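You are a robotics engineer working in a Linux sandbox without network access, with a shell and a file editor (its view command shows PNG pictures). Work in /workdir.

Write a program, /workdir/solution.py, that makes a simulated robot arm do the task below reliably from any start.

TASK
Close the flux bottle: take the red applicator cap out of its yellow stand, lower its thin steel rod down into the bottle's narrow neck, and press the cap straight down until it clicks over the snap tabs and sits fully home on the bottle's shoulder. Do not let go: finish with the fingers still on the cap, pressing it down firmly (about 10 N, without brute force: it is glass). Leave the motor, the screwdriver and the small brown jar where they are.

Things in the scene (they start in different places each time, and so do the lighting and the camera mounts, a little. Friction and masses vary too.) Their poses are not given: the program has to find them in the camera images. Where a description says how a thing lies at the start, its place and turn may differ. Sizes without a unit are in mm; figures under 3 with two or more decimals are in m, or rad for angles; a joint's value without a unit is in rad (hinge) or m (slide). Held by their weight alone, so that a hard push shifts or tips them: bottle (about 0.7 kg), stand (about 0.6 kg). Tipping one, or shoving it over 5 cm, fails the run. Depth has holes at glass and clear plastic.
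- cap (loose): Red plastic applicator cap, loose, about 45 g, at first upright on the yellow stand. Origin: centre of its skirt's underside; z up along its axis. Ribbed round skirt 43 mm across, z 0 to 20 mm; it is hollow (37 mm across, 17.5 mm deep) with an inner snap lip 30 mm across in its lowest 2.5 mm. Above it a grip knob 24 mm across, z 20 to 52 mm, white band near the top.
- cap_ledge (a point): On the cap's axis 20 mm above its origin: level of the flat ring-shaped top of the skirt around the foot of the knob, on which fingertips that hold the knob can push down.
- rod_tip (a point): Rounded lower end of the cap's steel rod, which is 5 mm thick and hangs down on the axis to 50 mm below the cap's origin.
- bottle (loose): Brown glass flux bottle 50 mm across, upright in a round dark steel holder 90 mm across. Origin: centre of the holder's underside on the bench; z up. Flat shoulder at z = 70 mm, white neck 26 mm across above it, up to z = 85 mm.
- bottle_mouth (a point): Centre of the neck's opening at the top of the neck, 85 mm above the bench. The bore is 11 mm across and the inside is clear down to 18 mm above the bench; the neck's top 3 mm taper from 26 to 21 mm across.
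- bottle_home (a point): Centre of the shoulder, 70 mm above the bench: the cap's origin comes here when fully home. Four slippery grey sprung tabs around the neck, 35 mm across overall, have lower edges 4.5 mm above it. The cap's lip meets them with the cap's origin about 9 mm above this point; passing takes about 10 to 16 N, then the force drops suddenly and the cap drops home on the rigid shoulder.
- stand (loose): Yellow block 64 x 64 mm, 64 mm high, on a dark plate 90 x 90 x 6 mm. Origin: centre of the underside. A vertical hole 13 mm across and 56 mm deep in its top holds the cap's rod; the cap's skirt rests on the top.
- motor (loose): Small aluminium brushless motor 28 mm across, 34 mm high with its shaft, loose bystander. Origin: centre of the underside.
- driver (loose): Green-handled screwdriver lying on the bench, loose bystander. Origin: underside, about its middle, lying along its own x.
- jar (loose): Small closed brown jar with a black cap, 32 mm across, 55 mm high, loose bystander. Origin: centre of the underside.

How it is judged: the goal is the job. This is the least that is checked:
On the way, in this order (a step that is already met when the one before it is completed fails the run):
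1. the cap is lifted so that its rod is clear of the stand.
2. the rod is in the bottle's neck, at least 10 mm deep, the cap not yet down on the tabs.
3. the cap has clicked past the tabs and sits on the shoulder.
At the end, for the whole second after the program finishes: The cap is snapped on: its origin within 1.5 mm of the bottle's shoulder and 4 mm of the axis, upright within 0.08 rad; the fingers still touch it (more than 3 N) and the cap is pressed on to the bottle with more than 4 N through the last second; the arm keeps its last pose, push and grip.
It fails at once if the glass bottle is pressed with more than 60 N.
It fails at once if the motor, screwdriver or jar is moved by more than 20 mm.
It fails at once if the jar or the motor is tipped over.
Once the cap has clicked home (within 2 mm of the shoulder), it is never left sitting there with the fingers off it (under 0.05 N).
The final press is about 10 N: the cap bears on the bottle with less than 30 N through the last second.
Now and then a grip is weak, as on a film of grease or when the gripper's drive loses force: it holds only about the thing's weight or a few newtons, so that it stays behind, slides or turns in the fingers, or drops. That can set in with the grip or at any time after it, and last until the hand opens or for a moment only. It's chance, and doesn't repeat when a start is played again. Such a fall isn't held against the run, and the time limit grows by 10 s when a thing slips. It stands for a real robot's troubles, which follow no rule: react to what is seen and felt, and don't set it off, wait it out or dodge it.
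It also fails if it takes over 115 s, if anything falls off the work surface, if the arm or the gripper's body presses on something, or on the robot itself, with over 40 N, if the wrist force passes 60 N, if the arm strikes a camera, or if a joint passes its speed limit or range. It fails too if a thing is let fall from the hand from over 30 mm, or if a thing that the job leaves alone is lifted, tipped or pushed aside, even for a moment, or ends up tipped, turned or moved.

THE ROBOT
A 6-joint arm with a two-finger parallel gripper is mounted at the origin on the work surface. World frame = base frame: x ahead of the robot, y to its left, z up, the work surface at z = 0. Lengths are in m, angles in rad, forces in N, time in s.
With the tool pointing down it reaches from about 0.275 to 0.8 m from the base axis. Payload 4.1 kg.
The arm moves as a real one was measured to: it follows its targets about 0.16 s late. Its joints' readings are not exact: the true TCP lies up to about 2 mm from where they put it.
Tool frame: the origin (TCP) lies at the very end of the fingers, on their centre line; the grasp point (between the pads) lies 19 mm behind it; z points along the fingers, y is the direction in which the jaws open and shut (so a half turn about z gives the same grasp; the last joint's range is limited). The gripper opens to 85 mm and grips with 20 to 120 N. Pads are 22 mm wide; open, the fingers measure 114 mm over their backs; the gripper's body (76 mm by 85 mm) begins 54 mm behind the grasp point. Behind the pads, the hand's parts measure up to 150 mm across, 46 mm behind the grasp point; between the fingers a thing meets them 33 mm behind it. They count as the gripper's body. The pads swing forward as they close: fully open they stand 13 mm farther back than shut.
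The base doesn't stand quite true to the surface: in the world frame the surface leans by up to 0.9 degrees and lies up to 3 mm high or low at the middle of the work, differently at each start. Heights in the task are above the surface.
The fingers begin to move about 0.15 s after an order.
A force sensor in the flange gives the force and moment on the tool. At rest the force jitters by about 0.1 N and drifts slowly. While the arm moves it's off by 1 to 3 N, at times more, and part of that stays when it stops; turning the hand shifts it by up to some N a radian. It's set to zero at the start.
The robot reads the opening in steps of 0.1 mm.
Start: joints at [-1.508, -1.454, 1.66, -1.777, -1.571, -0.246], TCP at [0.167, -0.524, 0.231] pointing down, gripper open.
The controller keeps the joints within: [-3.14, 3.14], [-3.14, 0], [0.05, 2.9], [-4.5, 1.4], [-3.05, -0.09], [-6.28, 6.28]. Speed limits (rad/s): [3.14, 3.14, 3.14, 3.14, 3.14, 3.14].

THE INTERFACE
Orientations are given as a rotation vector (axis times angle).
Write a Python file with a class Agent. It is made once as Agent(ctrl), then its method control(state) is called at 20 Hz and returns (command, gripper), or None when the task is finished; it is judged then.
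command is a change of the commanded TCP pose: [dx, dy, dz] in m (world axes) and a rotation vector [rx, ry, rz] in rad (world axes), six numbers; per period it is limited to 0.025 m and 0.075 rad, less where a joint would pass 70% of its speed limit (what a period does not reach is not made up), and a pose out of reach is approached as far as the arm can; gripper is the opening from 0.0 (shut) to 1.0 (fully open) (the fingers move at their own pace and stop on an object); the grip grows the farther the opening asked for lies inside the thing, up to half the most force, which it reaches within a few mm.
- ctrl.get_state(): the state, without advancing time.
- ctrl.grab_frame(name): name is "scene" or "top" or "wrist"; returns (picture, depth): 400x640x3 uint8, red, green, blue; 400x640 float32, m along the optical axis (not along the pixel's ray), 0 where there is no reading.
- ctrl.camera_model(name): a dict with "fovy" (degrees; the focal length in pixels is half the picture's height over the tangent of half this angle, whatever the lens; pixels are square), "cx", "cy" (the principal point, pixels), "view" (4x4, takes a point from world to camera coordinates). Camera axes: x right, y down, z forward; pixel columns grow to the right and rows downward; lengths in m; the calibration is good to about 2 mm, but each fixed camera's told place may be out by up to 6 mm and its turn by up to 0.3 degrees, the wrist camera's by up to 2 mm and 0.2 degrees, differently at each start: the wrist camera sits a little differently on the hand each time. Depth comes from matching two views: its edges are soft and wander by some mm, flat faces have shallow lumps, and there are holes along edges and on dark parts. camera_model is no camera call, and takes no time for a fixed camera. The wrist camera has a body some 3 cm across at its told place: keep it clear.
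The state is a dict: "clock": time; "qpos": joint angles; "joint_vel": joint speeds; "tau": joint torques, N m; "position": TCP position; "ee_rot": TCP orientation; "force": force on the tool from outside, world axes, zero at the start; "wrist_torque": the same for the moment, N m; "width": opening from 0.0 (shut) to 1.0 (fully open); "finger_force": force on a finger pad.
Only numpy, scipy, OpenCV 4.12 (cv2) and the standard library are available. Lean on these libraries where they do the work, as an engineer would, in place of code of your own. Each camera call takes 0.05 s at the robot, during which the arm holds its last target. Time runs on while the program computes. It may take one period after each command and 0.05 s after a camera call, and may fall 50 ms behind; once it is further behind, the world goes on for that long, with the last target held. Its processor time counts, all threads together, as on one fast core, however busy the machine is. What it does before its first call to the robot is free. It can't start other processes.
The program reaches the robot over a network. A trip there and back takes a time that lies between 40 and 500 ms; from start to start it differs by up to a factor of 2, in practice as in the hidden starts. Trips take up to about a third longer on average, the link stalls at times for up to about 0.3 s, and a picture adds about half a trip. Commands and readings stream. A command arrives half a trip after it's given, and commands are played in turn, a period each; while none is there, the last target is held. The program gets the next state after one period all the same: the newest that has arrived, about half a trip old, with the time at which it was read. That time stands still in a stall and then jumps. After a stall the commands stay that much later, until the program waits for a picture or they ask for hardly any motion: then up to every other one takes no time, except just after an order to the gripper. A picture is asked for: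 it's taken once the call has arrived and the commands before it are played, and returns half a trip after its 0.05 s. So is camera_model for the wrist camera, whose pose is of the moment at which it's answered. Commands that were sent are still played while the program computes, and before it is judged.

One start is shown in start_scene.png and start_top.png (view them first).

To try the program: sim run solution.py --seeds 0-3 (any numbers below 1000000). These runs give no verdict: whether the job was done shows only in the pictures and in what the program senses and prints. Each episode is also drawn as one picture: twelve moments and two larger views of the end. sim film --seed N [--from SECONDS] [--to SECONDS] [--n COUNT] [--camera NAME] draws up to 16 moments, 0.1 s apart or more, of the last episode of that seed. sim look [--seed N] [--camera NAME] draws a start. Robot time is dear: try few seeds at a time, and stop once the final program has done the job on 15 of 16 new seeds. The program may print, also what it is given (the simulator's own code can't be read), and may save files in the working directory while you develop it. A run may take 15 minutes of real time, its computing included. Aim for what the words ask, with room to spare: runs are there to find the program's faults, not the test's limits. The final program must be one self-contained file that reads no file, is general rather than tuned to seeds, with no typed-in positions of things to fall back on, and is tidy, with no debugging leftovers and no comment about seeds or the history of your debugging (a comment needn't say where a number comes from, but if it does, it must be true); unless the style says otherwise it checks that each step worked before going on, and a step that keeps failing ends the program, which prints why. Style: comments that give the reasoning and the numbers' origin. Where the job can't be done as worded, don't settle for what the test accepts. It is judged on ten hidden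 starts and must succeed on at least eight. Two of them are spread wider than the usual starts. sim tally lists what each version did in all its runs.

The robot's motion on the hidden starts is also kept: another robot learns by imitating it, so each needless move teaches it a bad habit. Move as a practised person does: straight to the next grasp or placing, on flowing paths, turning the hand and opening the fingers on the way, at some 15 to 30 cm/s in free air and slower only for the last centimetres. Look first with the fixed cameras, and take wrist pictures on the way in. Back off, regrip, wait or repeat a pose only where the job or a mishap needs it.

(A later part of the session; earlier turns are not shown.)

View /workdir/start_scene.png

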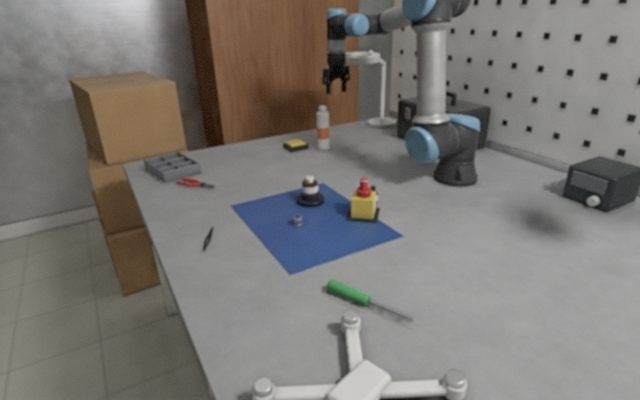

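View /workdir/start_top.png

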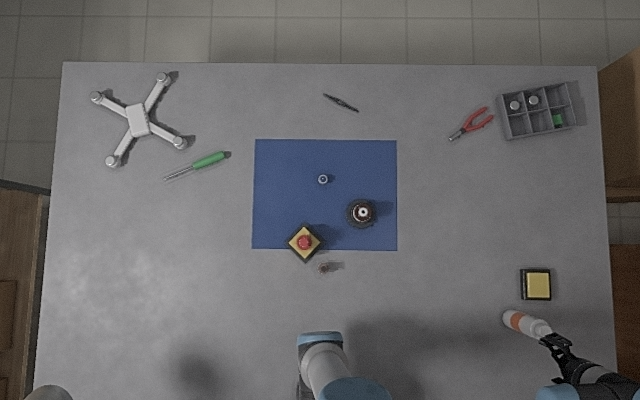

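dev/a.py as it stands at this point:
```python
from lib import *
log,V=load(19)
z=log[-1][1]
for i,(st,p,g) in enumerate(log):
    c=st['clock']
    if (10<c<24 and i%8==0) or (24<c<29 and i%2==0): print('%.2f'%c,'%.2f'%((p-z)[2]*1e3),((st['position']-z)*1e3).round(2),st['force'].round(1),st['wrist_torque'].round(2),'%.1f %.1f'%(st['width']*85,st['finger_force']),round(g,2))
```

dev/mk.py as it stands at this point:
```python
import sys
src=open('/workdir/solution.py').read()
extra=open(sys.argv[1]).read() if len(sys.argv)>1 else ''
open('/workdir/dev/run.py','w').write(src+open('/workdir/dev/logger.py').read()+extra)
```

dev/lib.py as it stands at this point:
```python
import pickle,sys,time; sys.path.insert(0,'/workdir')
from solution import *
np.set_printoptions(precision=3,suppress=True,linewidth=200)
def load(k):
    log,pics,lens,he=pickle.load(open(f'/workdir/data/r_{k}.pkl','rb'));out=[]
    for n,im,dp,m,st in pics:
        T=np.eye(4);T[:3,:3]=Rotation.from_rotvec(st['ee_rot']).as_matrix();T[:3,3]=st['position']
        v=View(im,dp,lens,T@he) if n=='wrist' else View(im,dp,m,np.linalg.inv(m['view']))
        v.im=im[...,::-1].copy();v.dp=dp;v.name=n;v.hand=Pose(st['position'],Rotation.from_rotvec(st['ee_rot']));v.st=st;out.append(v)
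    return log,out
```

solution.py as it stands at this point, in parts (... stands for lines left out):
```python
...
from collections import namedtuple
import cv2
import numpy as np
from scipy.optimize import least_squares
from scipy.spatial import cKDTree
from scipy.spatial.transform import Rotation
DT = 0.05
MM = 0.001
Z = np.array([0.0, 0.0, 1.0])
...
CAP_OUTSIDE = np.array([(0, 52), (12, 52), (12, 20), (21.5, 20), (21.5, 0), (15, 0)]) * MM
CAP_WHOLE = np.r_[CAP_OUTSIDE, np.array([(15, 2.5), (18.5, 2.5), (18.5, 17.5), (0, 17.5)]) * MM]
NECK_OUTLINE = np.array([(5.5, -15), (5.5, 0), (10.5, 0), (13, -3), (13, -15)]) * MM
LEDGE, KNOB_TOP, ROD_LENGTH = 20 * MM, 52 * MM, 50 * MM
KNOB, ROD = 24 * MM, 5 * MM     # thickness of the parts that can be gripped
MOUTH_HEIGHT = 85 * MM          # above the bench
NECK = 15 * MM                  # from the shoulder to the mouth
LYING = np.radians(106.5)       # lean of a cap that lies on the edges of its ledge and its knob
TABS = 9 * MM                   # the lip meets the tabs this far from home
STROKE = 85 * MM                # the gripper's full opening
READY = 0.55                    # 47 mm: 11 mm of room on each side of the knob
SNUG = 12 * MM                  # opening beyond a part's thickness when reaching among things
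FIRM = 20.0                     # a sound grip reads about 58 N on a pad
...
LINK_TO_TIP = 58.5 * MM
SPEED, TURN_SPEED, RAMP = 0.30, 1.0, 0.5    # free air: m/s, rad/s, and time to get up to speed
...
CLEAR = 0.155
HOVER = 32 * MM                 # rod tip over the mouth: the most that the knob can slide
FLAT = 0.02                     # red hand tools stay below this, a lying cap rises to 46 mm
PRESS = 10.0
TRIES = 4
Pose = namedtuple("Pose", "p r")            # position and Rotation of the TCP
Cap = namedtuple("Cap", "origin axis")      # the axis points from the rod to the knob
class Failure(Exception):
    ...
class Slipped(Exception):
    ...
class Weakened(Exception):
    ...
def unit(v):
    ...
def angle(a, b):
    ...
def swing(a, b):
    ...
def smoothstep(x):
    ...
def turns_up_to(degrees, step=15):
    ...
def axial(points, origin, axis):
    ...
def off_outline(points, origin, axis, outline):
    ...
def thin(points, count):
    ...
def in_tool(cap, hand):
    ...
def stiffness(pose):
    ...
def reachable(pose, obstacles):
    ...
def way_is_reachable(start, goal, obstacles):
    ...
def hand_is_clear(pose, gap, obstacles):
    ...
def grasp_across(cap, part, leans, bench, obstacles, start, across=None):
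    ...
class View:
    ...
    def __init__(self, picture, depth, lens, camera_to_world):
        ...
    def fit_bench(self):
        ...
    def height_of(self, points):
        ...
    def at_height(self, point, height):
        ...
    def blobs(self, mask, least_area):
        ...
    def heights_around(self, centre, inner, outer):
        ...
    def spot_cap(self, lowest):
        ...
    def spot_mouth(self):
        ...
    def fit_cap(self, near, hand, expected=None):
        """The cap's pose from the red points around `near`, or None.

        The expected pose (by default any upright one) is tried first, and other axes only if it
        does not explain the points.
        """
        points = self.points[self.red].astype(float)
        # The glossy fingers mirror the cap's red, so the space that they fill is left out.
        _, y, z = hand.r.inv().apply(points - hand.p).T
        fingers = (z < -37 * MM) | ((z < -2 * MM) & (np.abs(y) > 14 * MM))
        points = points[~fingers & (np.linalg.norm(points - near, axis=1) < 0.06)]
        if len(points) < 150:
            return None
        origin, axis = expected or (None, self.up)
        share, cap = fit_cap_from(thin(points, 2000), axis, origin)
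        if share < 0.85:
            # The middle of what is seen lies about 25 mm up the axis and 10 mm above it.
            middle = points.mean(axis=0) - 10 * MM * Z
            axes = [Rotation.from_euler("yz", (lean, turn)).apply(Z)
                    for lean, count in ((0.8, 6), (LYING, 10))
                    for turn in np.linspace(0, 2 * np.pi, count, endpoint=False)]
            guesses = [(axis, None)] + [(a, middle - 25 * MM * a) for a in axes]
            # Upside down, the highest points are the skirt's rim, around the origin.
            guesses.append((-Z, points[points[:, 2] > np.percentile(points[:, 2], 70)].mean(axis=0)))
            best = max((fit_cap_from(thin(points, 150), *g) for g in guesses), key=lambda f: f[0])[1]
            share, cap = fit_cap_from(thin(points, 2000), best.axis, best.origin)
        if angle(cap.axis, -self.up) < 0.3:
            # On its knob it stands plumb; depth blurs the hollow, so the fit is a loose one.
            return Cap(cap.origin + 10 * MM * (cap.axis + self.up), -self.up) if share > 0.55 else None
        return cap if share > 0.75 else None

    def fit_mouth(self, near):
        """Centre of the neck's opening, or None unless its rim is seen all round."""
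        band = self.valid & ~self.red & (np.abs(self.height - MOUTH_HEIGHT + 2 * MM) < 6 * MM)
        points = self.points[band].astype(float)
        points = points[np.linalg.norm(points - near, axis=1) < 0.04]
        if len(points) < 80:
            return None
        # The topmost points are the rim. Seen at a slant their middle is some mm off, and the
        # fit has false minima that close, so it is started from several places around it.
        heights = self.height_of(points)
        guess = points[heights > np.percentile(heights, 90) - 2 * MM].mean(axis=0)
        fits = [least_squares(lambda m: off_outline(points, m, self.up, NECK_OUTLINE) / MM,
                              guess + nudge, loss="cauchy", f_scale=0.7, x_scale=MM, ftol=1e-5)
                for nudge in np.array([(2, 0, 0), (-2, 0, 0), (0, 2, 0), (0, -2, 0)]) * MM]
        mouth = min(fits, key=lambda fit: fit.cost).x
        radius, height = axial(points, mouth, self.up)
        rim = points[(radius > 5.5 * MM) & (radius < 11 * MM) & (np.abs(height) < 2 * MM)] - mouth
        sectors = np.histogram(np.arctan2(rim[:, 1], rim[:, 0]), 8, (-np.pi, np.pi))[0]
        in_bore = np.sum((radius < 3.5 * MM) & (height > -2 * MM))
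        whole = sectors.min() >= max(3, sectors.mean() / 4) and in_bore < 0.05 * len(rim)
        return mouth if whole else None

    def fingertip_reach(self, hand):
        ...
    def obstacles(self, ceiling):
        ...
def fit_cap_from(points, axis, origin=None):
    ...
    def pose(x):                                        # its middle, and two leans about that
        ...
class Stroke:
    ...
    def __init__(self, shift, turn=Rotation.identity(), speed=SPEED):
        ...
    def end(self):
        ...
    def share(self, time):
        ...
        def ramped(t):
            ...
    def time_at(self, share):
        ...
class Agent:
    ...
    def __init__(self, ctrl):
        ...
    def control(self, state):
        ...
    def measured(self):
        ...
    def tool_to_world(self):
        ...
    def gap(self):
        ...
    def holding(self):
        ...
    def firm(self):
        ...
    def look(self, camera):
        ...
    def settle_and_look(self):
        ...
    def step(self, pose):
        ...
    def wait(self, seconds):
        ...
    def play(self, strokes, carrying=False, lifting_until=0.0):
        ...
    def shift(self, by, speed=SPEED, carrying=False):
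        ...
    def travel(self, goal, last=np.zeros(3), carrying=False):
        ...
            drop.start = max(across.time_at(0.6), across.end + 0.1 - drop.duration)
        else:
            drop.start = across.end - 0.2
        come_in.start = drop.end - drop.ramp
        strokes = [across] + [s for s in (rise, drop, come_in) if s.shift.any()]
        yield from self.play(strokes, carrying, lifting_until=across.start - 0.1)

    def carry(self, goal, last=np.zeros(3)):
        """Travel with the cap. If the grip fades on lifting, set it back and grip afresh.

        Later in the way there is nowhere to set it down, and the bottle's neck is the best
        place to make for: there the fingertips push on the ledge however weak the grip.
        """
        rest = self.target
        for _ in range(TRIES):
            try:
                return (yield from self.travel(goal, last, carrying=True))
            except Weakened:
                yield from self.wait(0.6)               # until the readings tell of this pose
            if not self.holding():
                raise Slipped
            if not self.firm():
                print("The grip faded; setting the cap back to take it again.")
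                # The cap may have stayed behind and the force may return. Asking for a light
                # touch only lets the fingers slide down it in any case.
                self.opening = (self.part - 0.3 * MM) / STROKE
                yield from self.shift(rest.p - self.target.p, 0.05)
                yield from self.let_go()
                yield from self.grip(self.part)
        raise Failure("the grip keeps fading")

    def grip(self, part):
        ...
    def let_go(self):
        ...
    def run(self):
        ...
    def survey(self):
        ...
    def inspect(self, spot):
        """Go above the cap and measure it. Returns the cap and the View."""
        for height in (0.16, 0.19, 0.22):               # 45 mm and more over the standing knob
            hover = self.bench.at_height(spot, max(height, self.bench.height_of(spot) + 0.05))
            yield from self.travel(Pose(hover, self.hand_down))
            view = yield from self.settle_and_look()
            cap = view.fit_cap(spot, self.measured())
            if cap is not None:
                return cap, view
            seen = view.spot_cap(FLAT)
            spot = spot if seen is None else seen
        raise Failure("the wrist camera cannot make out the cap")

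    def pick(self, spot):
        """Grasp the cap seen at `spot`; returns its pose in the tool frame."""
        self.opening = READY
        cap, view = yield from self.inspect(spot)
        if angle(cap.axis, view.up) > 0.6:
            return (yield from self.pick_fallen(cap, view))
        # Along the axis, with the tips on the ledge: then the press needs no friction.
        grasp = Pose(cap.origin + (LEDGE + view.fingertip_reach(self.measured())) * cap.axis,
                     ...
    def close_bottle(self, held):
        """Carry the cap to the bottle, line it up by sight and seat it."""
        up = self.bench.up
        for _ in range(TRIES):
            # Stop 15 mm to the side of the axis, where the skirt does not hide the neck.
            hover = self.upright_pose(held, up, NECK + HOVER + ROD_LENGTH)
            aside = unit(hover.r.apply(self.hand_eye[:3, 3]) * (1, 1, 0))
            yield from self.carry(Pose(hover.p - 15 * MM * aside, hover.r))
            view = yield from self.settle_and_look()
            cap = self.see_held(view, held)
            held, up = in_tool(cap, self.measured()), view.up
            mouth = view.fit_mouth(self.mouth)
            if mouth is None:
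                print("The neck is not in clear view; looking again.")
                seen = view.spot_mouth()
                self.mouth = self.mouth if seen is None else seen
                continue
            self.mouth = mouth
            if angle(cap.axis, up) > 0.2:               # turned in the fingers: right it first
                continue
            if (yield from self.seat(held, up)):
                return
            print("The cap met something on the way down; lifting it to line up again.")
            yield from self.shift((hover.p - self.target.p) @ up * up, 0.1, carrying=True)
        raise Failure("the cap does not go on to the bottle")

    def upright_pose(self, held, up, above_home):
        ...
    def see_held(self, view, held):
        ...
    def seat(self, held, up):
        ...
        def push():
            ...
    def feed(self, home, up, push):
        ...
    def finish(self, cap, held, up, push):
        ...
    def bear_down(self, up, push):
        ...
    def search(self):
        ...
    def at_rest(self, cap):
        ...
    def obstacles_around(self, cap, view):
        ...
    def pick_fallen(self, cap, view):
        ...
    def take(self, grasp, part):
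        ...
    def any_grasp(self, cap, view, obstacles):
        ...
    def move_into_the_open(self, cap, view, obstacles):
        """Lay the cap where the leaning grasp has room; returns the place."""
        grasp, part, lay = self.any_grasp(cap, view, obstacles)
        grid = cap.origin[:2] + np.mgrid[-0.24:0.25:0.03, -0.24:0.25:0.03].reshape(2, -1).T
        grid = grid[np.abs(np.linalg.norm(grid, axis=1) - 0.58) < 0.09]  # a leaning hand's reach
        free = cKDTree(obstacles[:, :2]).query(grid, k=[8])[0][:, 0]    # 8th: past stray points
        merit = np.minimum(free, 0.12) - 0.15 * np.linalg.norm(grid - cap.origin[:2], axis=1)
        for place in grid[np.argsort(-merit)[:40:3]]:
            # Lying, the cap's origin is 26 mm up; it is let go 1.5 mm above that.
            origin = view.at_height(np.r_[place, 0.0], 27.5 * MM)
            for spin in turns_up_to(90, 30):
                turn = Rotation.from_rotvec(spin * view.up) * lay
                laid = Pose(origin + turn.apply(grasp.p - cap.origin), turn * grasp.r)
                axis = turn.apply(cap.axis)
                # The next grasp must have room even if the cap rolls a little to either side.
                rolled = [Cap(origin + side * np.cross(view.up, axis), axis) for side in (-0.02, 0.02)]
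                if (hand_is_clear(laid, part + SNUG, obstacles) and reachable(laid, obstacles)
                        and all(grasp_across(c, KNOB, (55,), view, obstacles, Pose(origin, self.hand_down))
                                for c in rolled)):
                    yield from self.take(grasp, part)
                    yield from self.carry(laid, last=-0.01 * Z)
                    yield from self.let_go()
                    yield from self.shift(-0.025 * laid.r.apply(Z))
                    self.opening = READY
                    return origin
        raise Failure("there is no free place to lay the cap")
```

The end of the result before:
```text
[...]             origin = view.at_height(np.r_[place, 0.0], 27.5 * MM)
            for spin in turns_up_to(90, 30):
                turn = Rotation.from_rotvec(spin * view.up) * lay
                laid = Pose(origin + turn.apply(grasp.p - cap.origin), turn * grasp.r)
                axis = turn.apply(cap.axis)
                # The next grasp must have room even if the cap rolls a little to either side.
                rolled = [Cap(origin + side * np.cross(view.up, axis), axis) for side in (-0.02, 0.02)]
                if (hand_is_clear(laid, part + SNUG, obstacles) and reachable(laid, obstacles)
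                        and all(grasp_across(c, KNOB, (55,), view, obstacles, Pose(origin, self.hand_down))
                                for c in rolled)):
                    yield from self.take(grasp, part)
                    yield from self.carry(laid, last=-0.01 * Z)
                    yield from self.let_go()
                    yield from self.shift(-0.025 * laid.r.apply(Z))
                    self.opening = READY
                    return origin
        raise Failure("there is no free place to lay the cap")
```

```bash
cd /workdir; cat > dev/a.py <<'E'
from lib import *
for k in (15,19):
    log=pickle.load(open(f'data/r_{k}.pkl','rb'))[0]
    for st,p,g in log[::2]:
        if 6.7<st['clock']<9.6: print(k,'%.2f z %.1f  w %.1f ff %.1f ask %.1f fz %.1f'%(st['clock'],st['position'][2]*1e3,st['width']*85,st['finger_force'],g*85,st['force'][2]))
E
python3 dev/a.py; sed -n 899p solution.py
```

```text
15 6.72 z 84.9  w 24.9 ff 4.0 ask 13.0 fz 5.6
15 6.83 z 85.2  w 22.4 ff 59.2 ask 13.0 fz 5.3
15 6.92 z 85.0  w 23.8 ff 4.7 ask 13.0 fz 4.3
15 6.94 z 85.0  w 23.8 ff 4.1 ask 13.0 fz 4.1
15 7.04 z 85.0  w 23.8 ff 4.0 ask 13.0 fz 3.9
15 7.20 z 85.0  w 23.8 ff 4.0 ask 13.0 fz 3.7
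15 7.29 z 85.0  w 23.8 ff 4.0 ask 13.0 fz 3.9
15 7.39 z 85.0  w 23.8 ff 3.5 ask 13.0 fz 2.7
15 7.53 z 85.4  w 23.8 ff 1.6 ask 13.0 fz -1.3
15 7.59 z 86.4  w 23.8 ff 1.6 ask 13.0 fz -1.0
15 7.69 z 87.7  w 23.8 ff 1.6 ask 13.0 fz -1.6
15 7.82 z 88.2  w 23.8 ff 1.6 ask 13.0 fz -1.5
15 7.92 z 88.3  w 23.8 ff 1.6 ask 13.0 fz -1.1
15 8.01 z 88.3  w 23.8 ff 1.6 ask 13.0 fz -0.8
15 8.10 z 88.3  w 23.8 ff 1.6 ask 13.0 fz -1.2
15 8.20 z 88.3  w 23.8 ff 1.6 ask 36.0 fz -1.1
15 8.28 z 88.3  w 23.8 ff 1.6 ask 36.0 fz -1.1
15 8.38 z 88.2  w 23.8 ff 1.6 ask 36.0 fz -0.7
15 8.43 z 87.9  w 23.8 ff 1.6 ask 36.0 fz -0.5
15 8.50 z 87.1  w 23.8 ff 1.6 ask 36.0 fz -0.1
15 8.60 z 85.6  w 23.8 ff 1.6 ask 36.0 fz -0.5
15 8.77 z 85.0  w 23.8 ff 3.3 ask 36.0 fz 4.4
15 8.85 z 84.7  w 33.4 ff 0.0 ask 13.0 fz 0.1
15 8.98 z 84.5  w 36.0 ff 0.0 ask 13.0 fz -0.1
15 9.08 z 84.5  w 36.0 ff 0.0 ask 13.0 fz -0.5
15 9.22 z 84.5  w 36.0 ff 0.0 ask 13.0 fz 0.3
15 9.30 z 84.5  w 36.0 ff 0.0 ask 13.0 fz 0.0
15 9.40 z 84.5  w 36.0 ff 0.0 ask 13.0 fz -0.2
15 9.40 z 84.5  w 36.0 ff 0.0 ask 13.0 fz -0.2
19 6.84 z 81.8  w 22.4 ff 60.0 ask 13.0 fz 7.5
19 6.95 z 81.7  w 23.6 ff 10.0 ask 13.0 fz 5.4
19 7.07 z 81.6  w 23.8 ff 4.5 ask 13.0 fz 5.7
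19 7.12 z 81.7  w 23.8 ff 4.3 ask 13.0 fz 5.5
19 7.22 z 81.7  w 23.8 ff 4.2 ask 13.0 fz 5.5
19 7.35 z 81.7  w 23.8 ff 3.9 ask 13.0 fz 5.0
19 7.47 z 81.8  w 23.8 ff 1.4 ask 13.0 fz 0.9
19 7.57 z 82.2  w 23.8 ff 2.2 ask 13.0 fz 1.0
19 7.65 z 82.6  w 23.7 ff 3.9 ask 13.0 fz 0.9
19 7.75 z 82.8  w 23.7 ff 4.1 ask 13.0 fz 0.6
19 7.84 z 82.8  w 23.7 ff 4.1 ask 23.7 fz 0.7
19 7.92 z 82.8  w 23.7 ff 4.1 ask 23.7 fz 0.8
19 8.05 z 82.8  w 23.7 ff 4.1 ask 23.7 fz 0.4
19 8.15 z 82.8  w 23.7 ff 4.1 ask 36.0 fz 0.4
19 8.17 z 82.8  w 23.7 ff 4.1 ask 36.0 fz 0.5
19 8.27 z 82.8  w 23.7 ff 4.1 ask 36.0 fz 0.6
19 8.46 z 82.5  w 23.7 ff 4.5 ask 36.0 fz 9.7
19 8.54 z 82.2  w 23.7 ff 4.6 ask 36.0 fz 9.8
19 8.63 z 82.1  w 23.7 ff 4.6 ask 36.0 fz 10.3
19 8.68 z 82.0  w 23.7 ff 4.6 ask 36.0 fz 9.7
19 8.87 z 81.4  w 28.0 ff 1.5 ask 36.0 fz 4.1
19 8.97 z 81.4  w 28.0 ff 1.5 ask 36.0 fz 4.2
19 9.06 z 81.4  w 28.0 ff 1.5 ask 36.0 fz 3.9
19 9.12 z 81.4  w 28.0 ff 1.5 ask 36.0 fz 4.1
19 9.18 z 81.4  w 30.5 ff 0.0 ask 13.0 fz 1.2
19 9.18 z 81.4  w 30.5 ff 0.0 ask 13.0 fz 1.2
19 9.42 z 81.2  w 36.0 ff 0.0 ask 13.0 fz 1.1
19 9.55 z 81.2  w 36.0 ff 0.0 ask 13.0 fz 0.7
                        and all(grasp_across(c, KNOB, (55,), view, obstacles, Pose(origin, self.hand_down))
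```

```bash
cd /workdir; python3 - <<'E'
s=open('solution.py').read()
def rep(a,b):
    global s
    assert s.count(a)==1,a
    s=s.replace(a,b)
rep('''                # The cap may have stayed behind and the force may return. Asking for a light
                # touch only lets the fingers slide down it in any case.
                self.opening = (self.part - 0.3 * MM) / STROKE
''','''                # The cap may have stayed behind and the force may return. Asking for only about
                # 10 N (the grip grows by some 12 N a mm) lets the fingers slide down it even then.
                self.opening = (self.part - 0.8 * MM) / STROKE
''')
rep('''                        and all(grasp_across(c, KNOB, (55,), view, obstacles, Pose(origin, self.hand_down))
                                for c in rolled)):
''','''                        and all(grasp_across(c, KNOB, (55,), view, obstacles, above) for c in rolled)):
''')
rep('''27.5 * MM)
''','''27.5 * MM)
            above = Pose(origin, self.hand_down)
''')
rep('''np.array([(2, 0, 0)''','''np.array([(2, 0, 0)''')
open('solution.py','w').write(s)
E
sim run solution.py --seeds 100-107
```

```text
seed 100: ran (19.78 s, 0.13 s of it while the program computed)
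  peaks (forces smoothed over 0.04 s; joint_speed as a share of its limit): {'wrist_N': 46.54, 'joint_speed': 0.22}
  printed:
    The grip faded; setting the cap back to take it again.
    The cap is home (0.3 mm from the shoulder, leaning 0.004 rad) and held down with 10.8 N.
seed 101: ran (16.63 s, 0.11 s of it while the program computed)
  peaks (forces smoothed over 0.04 s; joint_speed as a share of its limit): {'wrist_N': 11.82, 'joint_speed': 0.18}
  printed:
    The cap is home (0.3 mm from the shoulder, leaning 0.004 rad) and held down with 10.5 N.
seed 102: ran (16.8 s, 0.12 s of it while the program computed)
  peaks (forces smoothed over 0.04 s; joint_speed as a share of its limit): {'wrist_N': 11.05, 'joint_speed': 0.25}
  printed:
    The cap is home (0.1 mm from the shoulder, leaning 0.002 rad) and held down with 8.8 N.
seed 103: ran (16.32 s, 0.07 s of it while the program computed)
  peaks (forces smoothed over 0.04 s; joint_speed as a share of its limit): {'wrist_N': 11.61, 'joint_speed': 0.23}
  printed:
    The cap is home (0.3 mm from the shoulder, leaning 0.003 rad) and held down with 11.3 N.
seed 104: ran (18.96 s, 0.12 s of it while the program computed)
  peaks (forces smoothed over 0.04 s; joint_speed as a share of its limit): {'wrist_N': 11.21, 'joint_speed': 0.26}
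  printed:
    The cap is home (0.1 mm from the shoulder, leaning 0.004 rad) and held down with 9.6 N.
seed 105: ran (17.63 s, 0.18 s of it while the program computed)
  peaks (forces smoothed over 0.04 s; joint_speed as a share of its limit): {'wrist_N': 11.9, 'joint_speed': 0.27}
  printed:
    The cap is home (0.1 mm from the shoulder, leaning 0.002 rad) and held down with 9.3 N.
seed 106: ran (19.12 s, 0.07 s of it while the program computed)
  peaks (forces smoothed over 0.04 s; joint_speed as a share of its limit): {'wrist_N': 13.3, 'joint_speed': 0.19}
  printed:
    The cap is home (0.5 mm from the shoulder, leaning 0.001 rad) and held down with 10.3 N.
seed 107: ran (15.64 s, 0.07 s of it while the program computed)
  peaks (forces smoothed over 0.04 s; joint_speed as a share of its limit): {'wrist_N': 12.98, 'joint_speed': 0.23}
  printed:
    The cap is home (0.1 mm from the shoulder, leaning 0.005 rad) and held down with 8.6 N.
seed 100 drawn, picture: /workdir/pics/film_36_100.png
seed 101 drawn, picture: /workdir/pics/film_36_101.png
seed 102 drawn, picture: /workdir/pics/film_36_102.png
seed 103 drawn, picture: /workdir/pics/film_36_103.png
seed 104 drawn, picture: /workdir/pics/film_36_104.png
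seed 105 drawn, picture: /workdir/pics/film_36_105.png
seed 106 drawn, picture: /workdir/pics/film_36_106.png
seed 107 drawn, picture: /workdir/pics/film_36_107.png
8 run
```

```bash
cd /workdir; sim film --seed 100 --from 6 --to 10.5 --n 16 --camera wrist
```

```text
picture: /workdir/pics/part_1_100.png
```

View /workdir/pics/part_1_100.png

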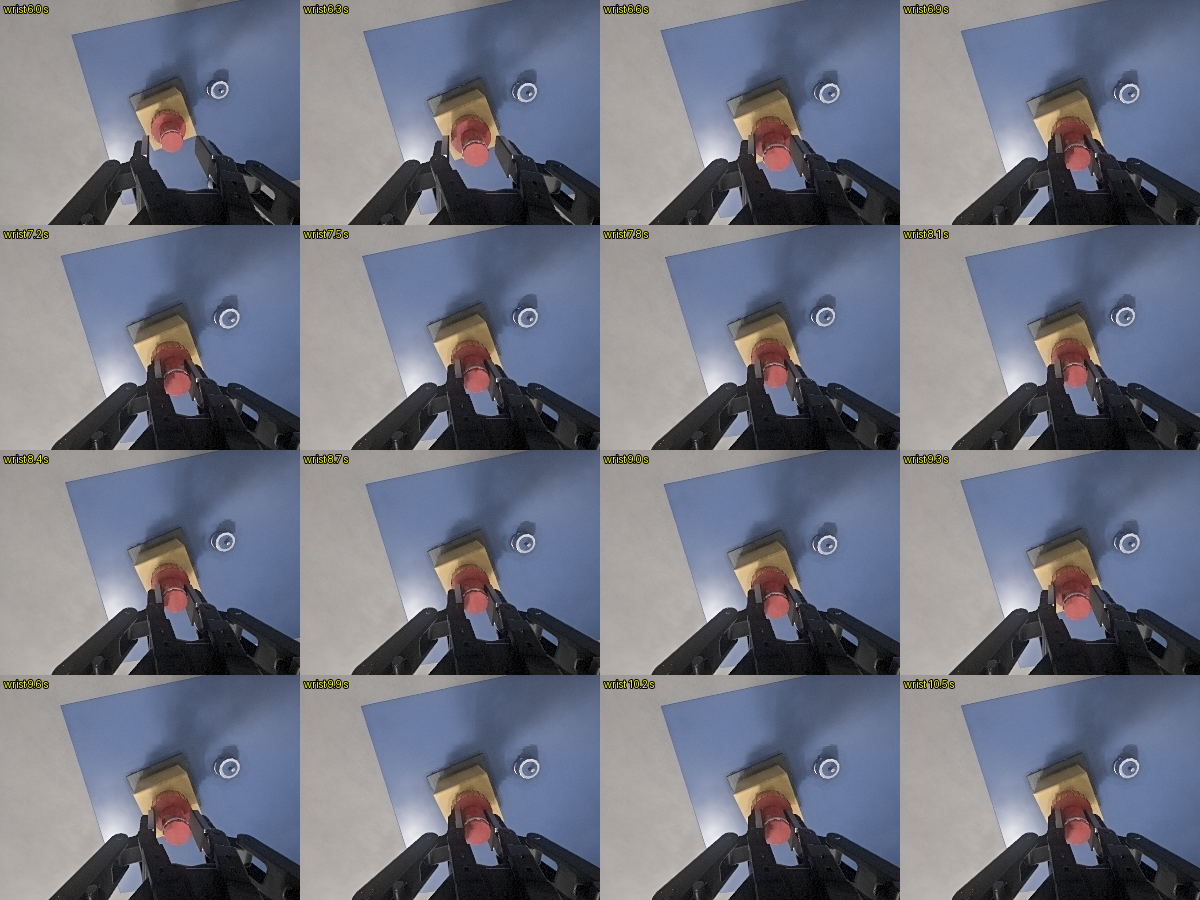

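```bash
cd /workdir; python3 - <<'E'
s=open('solution.py').read()
def rep(a,b):
    global s
    assert s.count(a)==1,a
    s=s.replace(a,b)
a=s.index("                yield from self.wait(0.6)   ");b=s.index('        raise Failure("the grip keeps fading")')
s=s[:a]+'''                view = yield from self.settle_and_look()
            cap = self.see_held(view, held)
            if self.firm():                             # it was only for a moment
                continue
            print("The grip faded; setting the cap back to take it again.")
            # The cap may have stayed behind, and sliding closed pads down it takes brute force
            # if the grip returns. So lower it only by what it rose, holding it lightly (about
            # 5 N: the grip grows by some 12 N a mm), and go the rest of the way open.
            rose = (cap.origin - rest.p - rest.r.apply(held.origin))[2]
            if rose > 2 * MM:
                self.opening = (self.part - 0.4 * MM) / STROKE
                yield from self.shift((1 * MM - rose) * Z, 0.05)
            yield from self.let_go()
            yield from self.shift(rest.p - self.target.p, 0.1)
            yield from self.grip(self.part)
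'''+s[b:]
rep("def carry(self, goal, last","def carry(self, held, goal, last")
rep("self.carry(Pose(hover","self.carry(held, Pose(hover")
rep("self.carry(laid,","self.carry(in_tool(cap, grasp), laid,")
open('solution.py','w').write(s)
E
cat > dev/weak.py <<'E'

_B=Agent
class Agent(_B):
    """Test only: slacken the fingers during the first lift, until the program changes its order."""
    n=None; over=False
    def control(s,st):
        r=super().control(st)
        if r is None: return r
        if s.n is None and st['finger_force']>20: s.n=0
        if s.n is not None and not s.over:
            s.n+=1
            if s.opening>.2: s.over=True
            elif s.n>N0: return r[0],ASK/85
        return r
E
python3 dev/mk.py dev/weak.py; echo "N0=0;ASK=24.3" >> dev/run.py; sim run dev/run.py --seeds 100-100;python3 dev/mk.py dev/weak.py; echo "N0=1;ASK=23.7" >> dev/run.py; sim run dev/run.py --seeds 20-20
```

```text
seed 100: ran (13.9 s, 0.1 s of it while the program computed)
  peaks (forces smoothed over 0.04 s; joint_speed as a share of its limit): {'wrist_N': 6.1, 'joint_speed': 0.22}
  printed:
      cap share 0.98 [606.96 100.15  61.67] [0.83 0.1 ] 1.00
      tip reach 0.21
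      grip t=6.9 dz 0.47 dF 3.0
    Stopped: the wrist camera cannot make out the held cap
      saved 24
      min finger force after grip 0.0
seed 100 drawn, picture: /workdir/pics/film_37_100.png
1 run
seed 20: ran (17.24 s, 0.12 s of it while the program computed)
  peaks (forces smoothed over 0.04 s; joint_speed as a share of its limit): {'wrist_N': 14.83, 'joint_speed': 0.22}
  printed:
      cap share 0.99 [ 406.99 -225.21   65.14] [-0.16  0.87] 1.00
      tip reach -0.54
      grip t=5.9 dz 0.98 dF 12.7
      cap share 0.98 [520.04 179.1  172.31] [-0.05  0.39] 1.00
      held t=9.5 [ 0.03 -0.28 19.72] [0.34 0.4 ] from home [-15.07  -2.61  96.67] w 23.7 ff 8.4
      mouth (array([ 2.57,  3.29, -6.94]), array([537.55, 185.2 ,  83.69]), 'h 84.4', array([-0.49,  0.77]))
      cap share 0.98 [538.11 185.01  68.82] [-0.37  0.71] 1.00
      held t=15.4 [-0.21 -0.36 20.07] [0.6  0.46] from home [0.44 0.03 0.12] w 23.7 ff 5.2
      push 11.0 (defl 0.91) -> 11.2
    The cap is home (0.1 mm from the shoulder, leaning 0.002 rad) and held down with 10.9 N.
      saved 25
      min finger force after grip 3.6
seed 20 drawn, picture: /workdir/pics/film_38_20.png
1 run
```

```bash
cd /workdir; cat > dev/a.py <<'E'
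from lib import *
for k,a,b in ((24,6.7,11),(25,5.7,7.6)):
    log=pickle.load(open(f'data/r_{k}.pkl','rb'))[0]
    for st,p,g in log[::2]:
        if a<st['clock']<b: print(k,'%.2f cmd %.1f z %.1f  w %.1f ff %.1f ask %.1f fz %.1f'%(st['clock'],p[2]*1e3,st['position'][2]*1e3,st['width']*85,st['finger_force'],g*85,st['force'][2]))
E
python3 dev/a.py
```

```text
24 6.71 cmd 81.9 z 82.0  w 38.5 ff 0.0 ask 13.0 fz 1.5
24 6.80 cmd 81.9 z 82.0  w 24.8 ff 3.6 ask 13.0 fz 7.1
24 6.98 cmd 82.4 z 82.3  w 22.4 ff 58.9 ask 13.0 fz 5.5
24 7.08 cmd 85.8 z 82.3  w 22.4 ff 58.9 ask 13.0 fz 5.5
24 7.18 cmd 93.8 z 82.3  w 22.4 ff 58.9 ask 13.0 fz 5.2
24 7.28 cmd 106.4 z 82.3  w 22.4 ff 58.9 ask 13.0 fz 5.6
24 7.38 cmd 121.9 z 82.3  w 22.4 ff 58.8 ask 13.0 fz 5.0
24 7.48 cmd 137.9 z 82.4  w 24.1 ff 0.0 ask 13.0 fz 0.3
24 7.58 cmd 153.8 z 84.1  w 24.3 ff 0.0 ask 13.0 fz 0.3
24 7.68 cmd 168.3 z 89.9  w 24.3 ff 0.0 ask 13.0 fz -1.7
24 7.76 cmd 179.0 z 97.0  w 24.3 ff 0.0 ask 13.0 fz -1.4
24 7.82 cmd 184.9 z 104.0  w 24.3 ff 0.0 ask 13.0 fz 0.1
24 7.96 cmd 186.6 z 124.6  w 24.3 ff 0.0 ask 13.0 fz 0.5
24 8.08 cmd 186.7 z 143.6  w 24.3 ff 0.0 ask 13.0 fz 0.1
24 8.16 cmd 186.7 z 153.5  w 24.3 ff 0.0 ask 13.0 fz 1.4
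24 8.24 cmd 186.7 z 164.4  w 24.3 ff 0.0 ask 13.0 fz 1.5
24 8.38 cmd 186.7 z 178.0  w 24.3 ff 0.0 ask 13.0 fz 1.0
24 8.42 cmd 186.7 z 180.8  w 24.3 ff 0.0 ask 13.0 fz -0.9
24 8.48 cmd 186.7 z 183.9  w 24.3 ff 0.0 ask 13.0 fz 0.7
24 8.62 cmd 186.7 z 186.3  w 24.3 ff 0.0 ask 13.0 fz -0.1
24 8.78 cmd 186.7 z 186.7  w 24.3 ff 0.0 ask 13.0 fz -1.0
24 8.89 cmd 186.7 z 186.7  w 24.3 ff 0.0 ask 13.0 fz 0.7
24 8.98 cmd 186.7 z 186.8  w 24.3 ff 0.0 ask 13.0 fz 1.1
24 9.08 cmd 186.7 z 186.8  w 24.3 ff 0.0 ask 13.0 fz 1.7
24 9.18 cmd 186.7 z 186.7  w 24.3 ff 0.0 ask 13.0 fz 0.3
24 9.27 cmd 186.7 z 186.8  w 24.3 ff 0.0 ask 13.0 fz -0.7
24 9.38 cmd 186.7 z 186.8  w 24.3 ff 0.0 ask 13.0 fz -0.8
24 9.47 cmd 186.7 z 186.8  w 24.3 ff 0.0 ask 13.0 fz 2.1
24 9.57 cmd 186.7 z 186.8  w 24.3 ff 0.0 ask 13.0 fz -0.4
25 5.78 cmd 84.6 z 84.7  w 34.8 ff 0.3 ask 13.0 fz 1.1
25 5.87 cmd 84.6 z 85.5  w 22.4 ff 59.4 ask 13.0 fz 14.9
25 6.01 cmd 85.1 z 85.6  w 22.4 ff 58.5 ask 13.0 fz 14.3
25 6.10 cmd 88.5 z 85.6  w 22.4 ff 58.5 ask 13.0 fz 14.3
25 6.20 cmd 96.5 z 85.6  w 22.4 ff 58.5 ask 13.0 fz 14.2
25 6.31 cmd 109.1 z 85.6  w 22.4 ff 58.5 ask 13.0 fz 14.1
25 6.38 cmd 124.6 z 85.6  w 22.4 ff 58.5 ask 13.0 fz 14.1
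25 6.38 cmd 140.6 z 85.6  w 22.4 ff 58.5 ask 13.0 fz 14.1
25 6.57 cmd 156.6 z 85.7  w 23.7 ff 8.7 ask 13.0 fz -1.3
25 6.62 cmd 171.5 z 86.9  w 23.7 ff 8.6 ask 13.0 fz -0.8
25 6.76 cmd 183.0 z 90.6  w 23.7 ff 8.6 ask 13.0 fz -0.2
25 6.86 cmd 189.6 z 91.6  w 23.7 ff 8.6 ask 13.0 fz -0.9
25 6.96 cmd 191.9 z 95.9  w 23.7 ff 8.4 ask 13.0 fz -0.5
25 7.10 cmd 192.1 z 111.4  w 23.7 ff 8.4 ask 13.0 fz -1.4
25 7.21 cmd 192.1 z 127.3  w 23.7 ff 8.4 ask 13.0 fz -0.3
25 7.31 cmd 192.1 z 143.0  w 23.7 ff 8.4 ask 13.0 fz -1.5
25 7.38 cmd 192.1 z 153.4  w 23.7 ff 8.4 ask 13.0 fz -0.7
25 7.47 cmd 192.1 z 168.0  w 23.7 ff 8.4 ask 13.0 fz 1.6
25 7.58 cmd 192.1 z 180.3  w 23.7 ff 8.4 ask 13.0 fz -1.0
```

```bash
cd /workdir; python3 - <<'E'
s=open('solution.py').read()
a='''                return cap
            view = self.look("wrist")
'''
assert s.count(a)==1
s=s.replace(a,'''                return cap
            if self.state["finger_force"] < 0.1:        # gone, and the fingers too weak to shut
                raise Slipped
            view = self.look("wrist")
''')
open('solution.py','w').write(s)
E
sed -i "s/st\['finger_force'\]>20/s.opening<.2/" dev/weak.py
python3 dev/mk.py dev/weak.py; echo "N0=9;ASK=24.2" >> dev/run.py; sim run dev/run.py --seeds 100-100;python3 dev/mk.py dev/weak.py; echo "N0=11;ASK=23.7" >> dev/run.py; sim run dev/run.py --seeds 20-20
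```

```text
seed 100: ran (20.23 s, 0.22 s of it while the program computed)
  peaks (forces smoothed over 0.04 s; joint_speed as a share of its limit): {'wrist_N': 12.27, 'joint_speed': 0.22}
  printed:
      cap share 0.98 [607.11  99.97  61.6 ] [0.61 0.38] 1.00
      tip reach 0.22
      grip t=6.7 dz 0.43 dF 2.0
      cap share 0.96 [607.1  100.33  62.24] [0.58 0.4 ] 1.00
      held t=8.2 [ 0.14 -0.54 44.07] [-0.04 -0.01] from home [ 10.89 400.89  -7.29] w 24.2 ff 0.1
    The grip faded; setting the cap back to take it again.
      grip t=10.3 dz 0.48 dF 3.7
      cap share 0.97 [ 582.4  -301.62  166.1 ] [0.25 0.16] 1.00
      held t=13.5 [ 0.09 -0.39 20.58] [-0.3   0.11] from home [-13.77  -1.12  96.56] w 22.4 ff 58.7
      mouth (array([ 0.08,  3.13, -1.69]), array([ 596.42, -297.31,   82.85]), 'h 84.5', array([0.62, 0.26]))
      cap share 0.98 [ 596.74 -297.56   68.16] [0.46 0.29] 1.00
      held t=18.4 [ 0.19 -0.39 20.54] [-0.37  0.14] from home [ 0.5  -0.2   0.32] w 22.3 ff 62.4
      push 11.1 (defl 0.99) -> 11.4
    The cap is home (0.3 mm from the shoulder, leaning 0.003 rad) and held down with 11.3 N.
      saved 26
      min finger force after grip 0.0
seed 100 drawn, picture: /workdir/pics/film_39_100.png
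1 run
seed 20: ran (22.32 s, 0.11 s of it while the program computed)
  peaks (forces smoothed over 0.04 s; joint_speed as a share of its limit): {'wrist_N': 14.79, 'joint_speed': 0.22}
  printed:
      cap share 0.99 [ 406.99 -225.21   65.14] [-0.16  0.87] 1.00
      tip reach -0.54
      grip t=5.9 dz 0.97 dF 13.1
      cap share 0.97 [ 407.07 -224.96   96.84] [0.11 0.49] 1.00
      held t=7.4 [ 0.06 -0.24 19.72] [0.29 0.37] from home [-127.99 -406.72   21.2 ] w 23.7 ff 8.3
    The grip faded; setting the cap back to take it again.
      grip t=10.4 dz 0.98 dF 14.1
      cap share 0.98 [519.8  179.11 172.12] [-0.15  0.51] 1.00
      held t=13.9 [-0.22 -0.26 19.92] [0.25 0.29] from home [-15.31  -2.59  96.48] w 22.4 ff 58.6
      mouth (array([ 2.59,  2.93, -7.07]), array([537.58, 184.84,  83.56]), 'h 84.3', array([-0.48,  0.78]))
      cap share 0.98 [537.94 184.74  68.91] [-0.35  0.83] 1.00
      held t=19.2 [-0.29 -0.28 19.9 ] [0.45 0.22] from home [0.24 0.12 0.35] w 22.3 ff 64.4
      push 13.0 (defl 0.77) -> 9.9
    The cap is home (0.4 mm from the shoulder, leaning 0.002 rad) and held down with 10.0 N.
      saved 27
      min finger force after grip 0.0
seed 20 drawn, picture: /workdir/pics/film_40_20.png
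1 run
```

```bash
cd /workdir; sim run solution.py --seeds 200-207 | grep -v drawn
```

```text
seed 200: ran (17.48 s, 0.07 s of it while the program computed)
  peaks (forces smoothed over 0.04 s; joint_speed as a share of its limit): {'wrist_N': 12.16, 'joint_speed': 0.29}
  printed:
    The cap is home (0.0 mm from the shoulder, leaning 0.003 rad) and held down with 9.4 N.
seed 201: ran (18.68 s, 0.24 s of it while the program computed)
  peaks (forces smoothed over 0.04 s; joint_speed as a share of its limit): {'wrist_N': 13.43, 'joint_speed': 0.23}
  printed:
    The cap is home (0.4 mm from the shoulder, leaning 0.005 rad) and held down with 9.9 N.
seed 202: ran (19.62 s, 0.12 s of it while the program computed)
  peaks (forces smoothed over 0.04 s; joint_speed as a share of its limit): {'wrist_N': 11.56, 'joint_speed': 0.29}
  printed:
    The cap is home (0.3 mm from the shoulder, leaning 0.001 rad) and held down with 9.6 N.
seed 203: ran (19.43 s, 0.17 s of it while the program computed)
  peaks (forces smoothed over 0.04 s; joint_speed as a share of its limit): {'wrist_N': 11.55, 'joint_speed': 0.24}
  printed:
    The cap is home (0.4 mm from the shoulder, leaning 0.005 rad) and held down with 10.2 N.
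seed 204: ran (18.14 s, 0.12 s of it while the program computed)
  peaks (forces smoothed over 0.04 s; joint_speed as a share of its limit): {'wrist_N': 11.39, 'joint_speed': 0.31}
  printed:
    The cap is home (0.1 mm from the shoulder, leaning 0.001 rad) and held down with 8.3 N.
seed 205: ran (18.73 s, 0.07 s of it while the program computed)
  peaks (forces smoothed over 0.04 s; joint_speed as a share of its limit): {'wrist_N': 11.92, 'joint_speed': 0.25}
  printed:
    The cap is home (0.0 mm from the shoulder, leaning 0.002 rad) and held down with 9.3 N.
seed 206: ran (20.02 s, 0.12 s of it while the program computed)
  peaks (forces smoothed over 0.04 s; joint_speed as a share of its limit): {'wrist_N': 12.42, 'joint_speed': 0.24}
  printed:
    The cap is home (-0.1 mm from the shoulder, leaning 0.006 rad) and held down with 9.2 N.
seed 207: ran (16.69 s, 0.13 s of it while the program computed)
  peaks (forces smoothed over 0.04 s; joint_speed as a share of its limit): {'wrist_N': 12.84, 'joint_speed': 0.28}
  printed:
    The cap is home (0.2 mm from the shoulder, leaning 0.006 rad) and held down with 8.7 N.
8 run
```

```bash
cd /workdir; sim run solution.py --seeds 208-215; sim tally | tail -8
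```

```text
seed 208: ran (19.22 s, 0.18 s of it while the program computed)
  peaks (forces smoothed over 0.04 s; joint_speed as a share of its limit): {'wrist_N': 12.84, 'joint_speed': 0.24}
  printed:
    The cap is home (0.3 mm from the shoulder, leaning 0.003 rad) and held down with 10.3 N.
seed 209: ran (22.03 s, 0.07 s of it while the program computed)
  peaks (forces smoothed over 0.04 s; joint_speed as a share of its limit): {'wrist_N': 12.9, 'joint_speed': 0.21}
  printed:
    The grip faded; setting the cap back to take it again.
    The cap is home (0.1 mm from the shoulder, leaning 0.002 rad) and held down with 8.9 N.
seed 210: ran (18.75 s, 0.12 s of it while the program computed)
  peaks (forces smoothed over 0.04 s; joint_speed as a share of its limit): {'wrist_N': 18.17, 'joint_speed': 0.23}
  printed:
    The cap is home (0.5 mm from the shoulder, leaning 0.004 rad) and held down with 10.7 N.
seed 211: ran (17.27 s, 0.06 s of it while the program computed)
  peaks (forces smoothed over 0.04 s; joint_speed as a share of its limit): {'wrist_N': 14.2, 'joint_speed': 0.23}
  printed:
    The cap is home (0.4 mm from the shoulder, leaning 0.005 rad) and held down with 10.2 N.
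seed 212: ran (17.06 s, 0.07 s of it while the program computed)
  peaks (forces smoothed over 0.04 s; joint_speed as a share of its limit): {'wrist_N': 12.8, 'joint_speed': 0.2}
  printed:
    The cap is home (0.2 mm from the shoulder, leaning 0.002 rad) and held down with 8.6 N.
seed 213: ran (15.17 s, 0.07 s of it while the program computed)
  peaks (forces smoothed over 0.04 s; joint_speed as a share of its limit): {'wrist_N': 12.93, 'joint_speed': 0.23}
  printed:
    The cap is home (0.4 mm from the shoulder, leaning 0.005 rad) and held down with 10.1 N.
seed 214: ran (20.47 s, 0.11 s of it while the program computed)
  peaks (forces smoothed over 0.04 s; joint_speed as a share of its limit): {'wrist_N': 12.96, 'joint_speed': 0.25}
  printed:
    The cap is home (0.4 mm from the shoulder, leaning 0.004 rad) and held down with 10.2 N.
seed 215: ran (17.85 s, 0.06 s of it while the program computed)
  peaks (forces smoothed over 0.04 s; joint_speed as a share of its limit): {'wrist_N': 12.24, 'joint_speed': 0.29}
  printed:
    The cap is home (0.1 mm from the shoulder, leaning 0.006 rad) and held down with 9.1 N.
seed 208 drawn, picture: /workdir/pics/film_56_208.png
seed 209 drawn, picture: /workdir/pics/film_56_209.png
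seed 210 drawn, picture: /workdir/pics/film_56_210.png
seed 211 drawn, picture: /workdir/pics/film_56_211.png
seed 212 drawn, picture: /workdir/pics/film_56_212.png
seed 213 drawn, picture: /workdir/pics/film_56_213.png
seed 214 drawn, picture: /workdir/pics/film_56_214.png
seed 215 drawn, picture: /workdir/pics/film_56_215.png
8 run
version 11, dev/run.py: 1 runs, on seeds 18; peak wrist force 13 N, highest fall 0 mm, largest shift of a thing to be left alone 0 mm
version 12, dev/run.py: 1 runs, on seeds 19; peak wrist force 12 N, highest fall 40 mm, largest shift of a thing to be left alone 0 mm
version 13, solution.py: 8 runs, on seeds 100-107; peak wrist force 46 N, highest fall 0 mm, largest shift of a thing to be left alone 0 mm
version 14, dev/run.py: 1 runs, on seeds 100; peak wrist force 6 N, highest fall 0 mm, largest shift of a thing to be left alone 0 mm
version 15, dev/run.py: 1 runs, on seeds 20; peak wrist force 15 N, highest fall 0 mm, largest shift of a thing to be left alone 0 mm
version 16, dev/run.py: 1 runs, on seeds 100; peak wrist force 12 N, highest fall 0 mm, largest shift of a thing to be left alone 0 mm
version 17, dev/run.py: 1 runs, on seeds 20; peak wrist force 15 N, highest fall 0 mm, largest shift of a thing to be left alone 0 mm
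version 18, solution.py as it stands: 16 runs, on seeds 200-215; peak wrist force 18 N, highest fall 0 mm, largest shift of a thing to be left alone 0 mm
```

View /workdir/pics/film_56_209.png

```bash
cd /workdir; sim tally | head -12; grep -nE "seed|open\(|pickle" solution.py; wc -l solution.py
```

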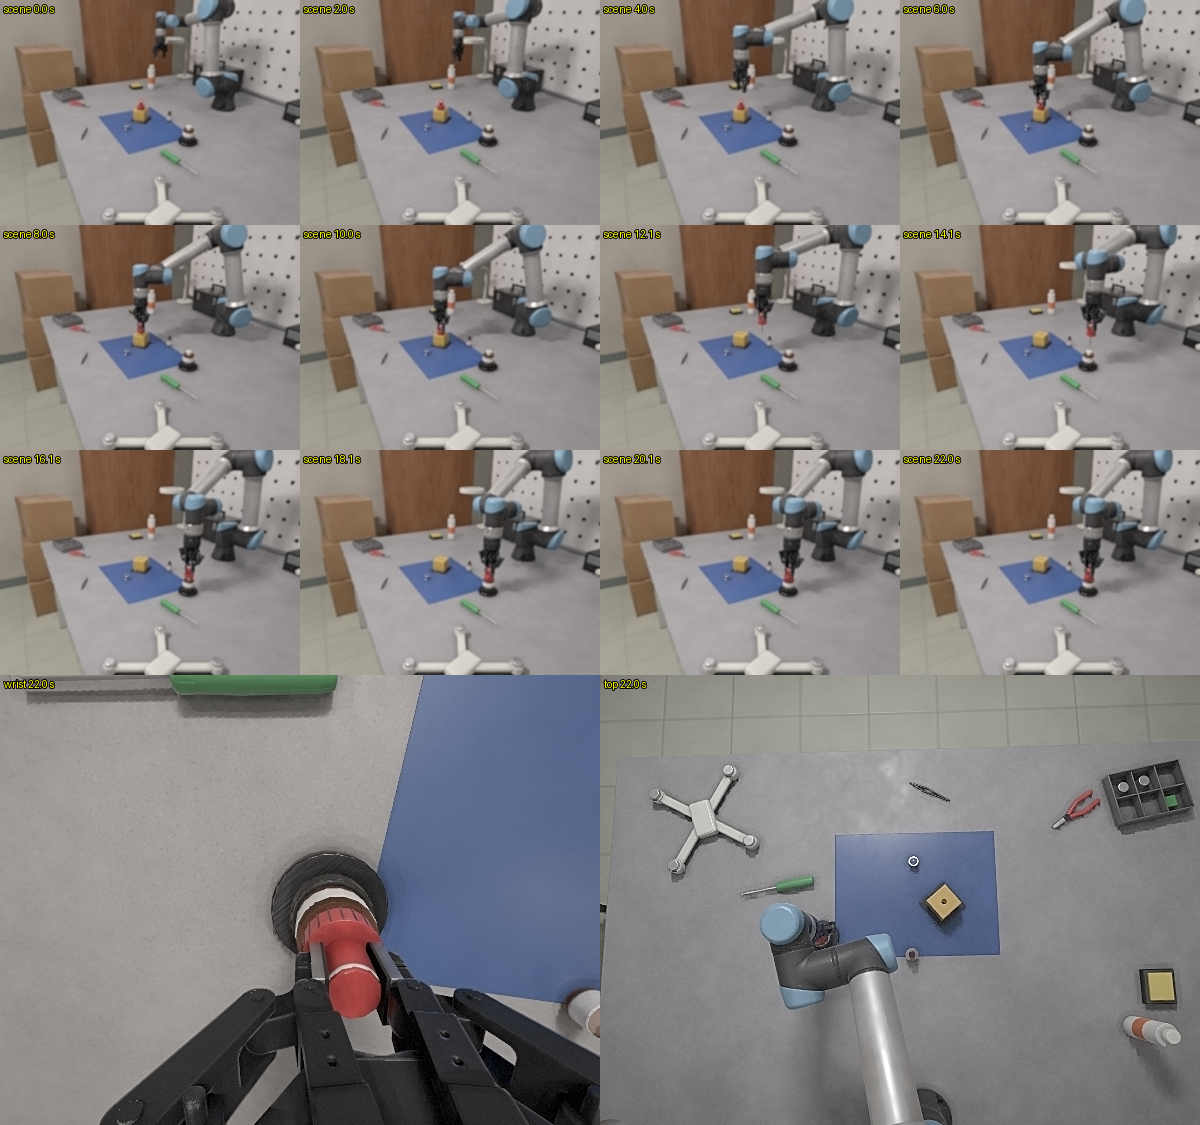

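```text
versions 1-6: 15 runs
version 7, dev/run.py: 3 runs, on seeds 11-13; peak wrist force 13 N, highest fall 96 mm, largest shift of a thing to be left alone 29 mm
version 8, dev/run.py: 1 runs, on seeds 14; peak wrist force 11 N, highest fall 0 mm, largest shift of a thing to be left alone 0 mm
version 9, dev/run.py: 4 runs, on seeds 13,15-17; peak wrist force 60 N, highest fall 92 mm, largest shift of a thing to be left alone 47 mm
version 10, dev/run.py: 3 runs, on seeds 13,15-16; peak wrist force 43 N, highest fall 93 mm, largest shift of a thing to be left alone 14 mm
version 11, dev/run.py: 1 runs, on seeds 18; peak wrist force 13 N, highest fall 0 mm, largest shift of a thing to be left alone 0 mm
version 12, dev/run.py: 1 runs, on seeds 19; peak wrist force 12 N, highest fall 40 mm, largest shift of a thing to be left alone 0 mm
version 13, solution.py: 8 runs, on seeds 100-107; peak wrist force 46 N, highest fall 0 mm, largest shift of a thing to be left alone 0 mm
version 14, dev/run.py: 1 runs, on seeds 100; peak wrist force 6 N, highest fall 0 mm, largest shift of a thing to be left alone 0 mm
version 15, dev/run.py: 1 runs, on seeds 20; peak wrist force 15 N, highest fall 0 mm, largest shift of a thing to be left alone 0 mm
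version 16, dev/run.py: 1 runs, on seeds 100; peak wrist force 12 N, highest fall 0 mm, largest shift of a thing to be left alone 0 mm
version 17, dev/run.py: 1 runs, on seeds 20; peak wrist force 15 N, highest fall 0 mm, largest shift of a thing to be left alone 0 mm
857:            spot = yield from self.move_into_the_open(cap, view, obstacles)
888:    def move_into_the_open(self, cap, view, obstacles):
913 solution.py
```

```bash
cd /workdir; cat > dev/a.py <<'E'
from lib import *
for k in (12,13,14,16,17,18,20,21):
    log,V=load(k);o=[]
    for v in V:
        f=[]
        for name,lo,hi in (('jar',.047,.06),('motor',.018,.036)):
            for a,m in v.blobs(v.valid&~v.red&(v.height>lo)&(v.height<.07),1.2e-4):
                top=np.percentile(v.height[m],90);c=v.points[m&(v.height>top-.004)].mean(0)
                if lo<top<hi and a<9e-4 and abs(c[1])<.2 and .33<c[0]<.72 and v.heights_around(c,0,.025).max()<.064: f.append('%s(%d,%d)'%(name[0],c[0]*1e3,c[1]*1e3))
        o.append('t%.0f:'%v.st['clock']+','.join(f))
    print(k,*o)
E
python3 dev/a.py
```

```text
12 t1:j(446,37),m(644,2) t4:m(642,-6) t9:m(641,-2) t9:m(641,-2) t11: t12:
13 t1:j(354,-22),m(616,-48) t5:j(364,-22),m(367,-12) t10:m(619,-52) t12:m(618,-50) t13:m(618,-50) t22:m(619,-50) t23: t28:j(358,-25),m(364,-35)
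14 t1:j(470,55),m(615,2) t4:j(470,49) t8:m(618,0) t9:m(618,0) t10:m(607,12) t12:j(472,53),m(471,63) t13:j(472,53),m(471,64) t21: t25:j(472,53),m(472,64) t26:j(472,53),m(471,64) t34: t38:j(471,52),m(471,64) t39:j(472,53),m(470,64) t49: t50: t55:
16 t1:j(446,37),m(644,2) t4:m(642,-6) t9:m(641,-2) t10:m(641,-2) t12: t13: t14: t27:m(643,-3) t28:m(643,-4) t41:m(644,-3),m(427,-1)
17 t1:j(398,-10),m(676,-14) t5:j(453,-192),m(682,-14) t10:j(397,-18),m(401,-28) t11:j(397,-17),m(401,-28) t13: t14: t16:m(669,-15)
18 t1:j(376,44),m(684,22) t5:j(388,39),m(393,49) t10:j(384,33),m(393,25) t12: t13: t22:m(687,9) t27:m(687,9),m(385,20)
20 t1:j(420,12),m(692,70) t4:j(419,12),m(425,3) t9:m(700,77) t10:m(700,77) t12: t13: t26:m(700,75) t27:m(700,75),m(468,-144) t42:m(698,76) t43:m(698,76) t53: t58:
21 t1:j(446,37),m(644,2) t4:m(642,-6) t9:m(641,-2) t10:m(641,-2) t11: t12: t26:m(644,-3) t27:m(644,-4) t27:j(434,23),m(644,-4) t37: t42:
```

```bash
cd /workdir; cat > dev/a.py <<'E'
from lib import *
for k in (12,16,21):
    log,V=load(k);o=[]
    for v in V:
        m=v.valid&~v.red&(abs(v.height-.055)<.003)&(np.hypot(v.points[...,0]-.43,v.points[...,1]-.01)<.075)&(v.brightness<110)
        b=v.blobs(m,.6e-4)
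        o.append('t%.0f:%s'%(v.st['clock'],(v.points[max(b,key=lambda x:x[0])[1]].mean(0)[:2]*1e3).round() if b else '-'))
    print(k,*o)
E
python3 dev/a.py
```

```text
12 t1:[447.  38.] t4:- t9:[423.  16.] t9:[423.  15.] t11:[421.  14.] t12:[421.  14.]
16 t1:[447.  38.] t4:- t9:[417.  -1.] t10:[417.  -3.] t12:[415.  -5.] t13:[415.  -5.] t14:[415.  -5.] t27:[418.  -5.] t28:[419.  -5.] t41:-
21 t1:[447.  38.] t4:- t9:[435.  25.] t10:[435.  25.] t11:[434.  24.] t12:[434.  24.] t26:[435.  22.] t27:[435.  23.] t27:[435.  23.] t37:- t42:-
```

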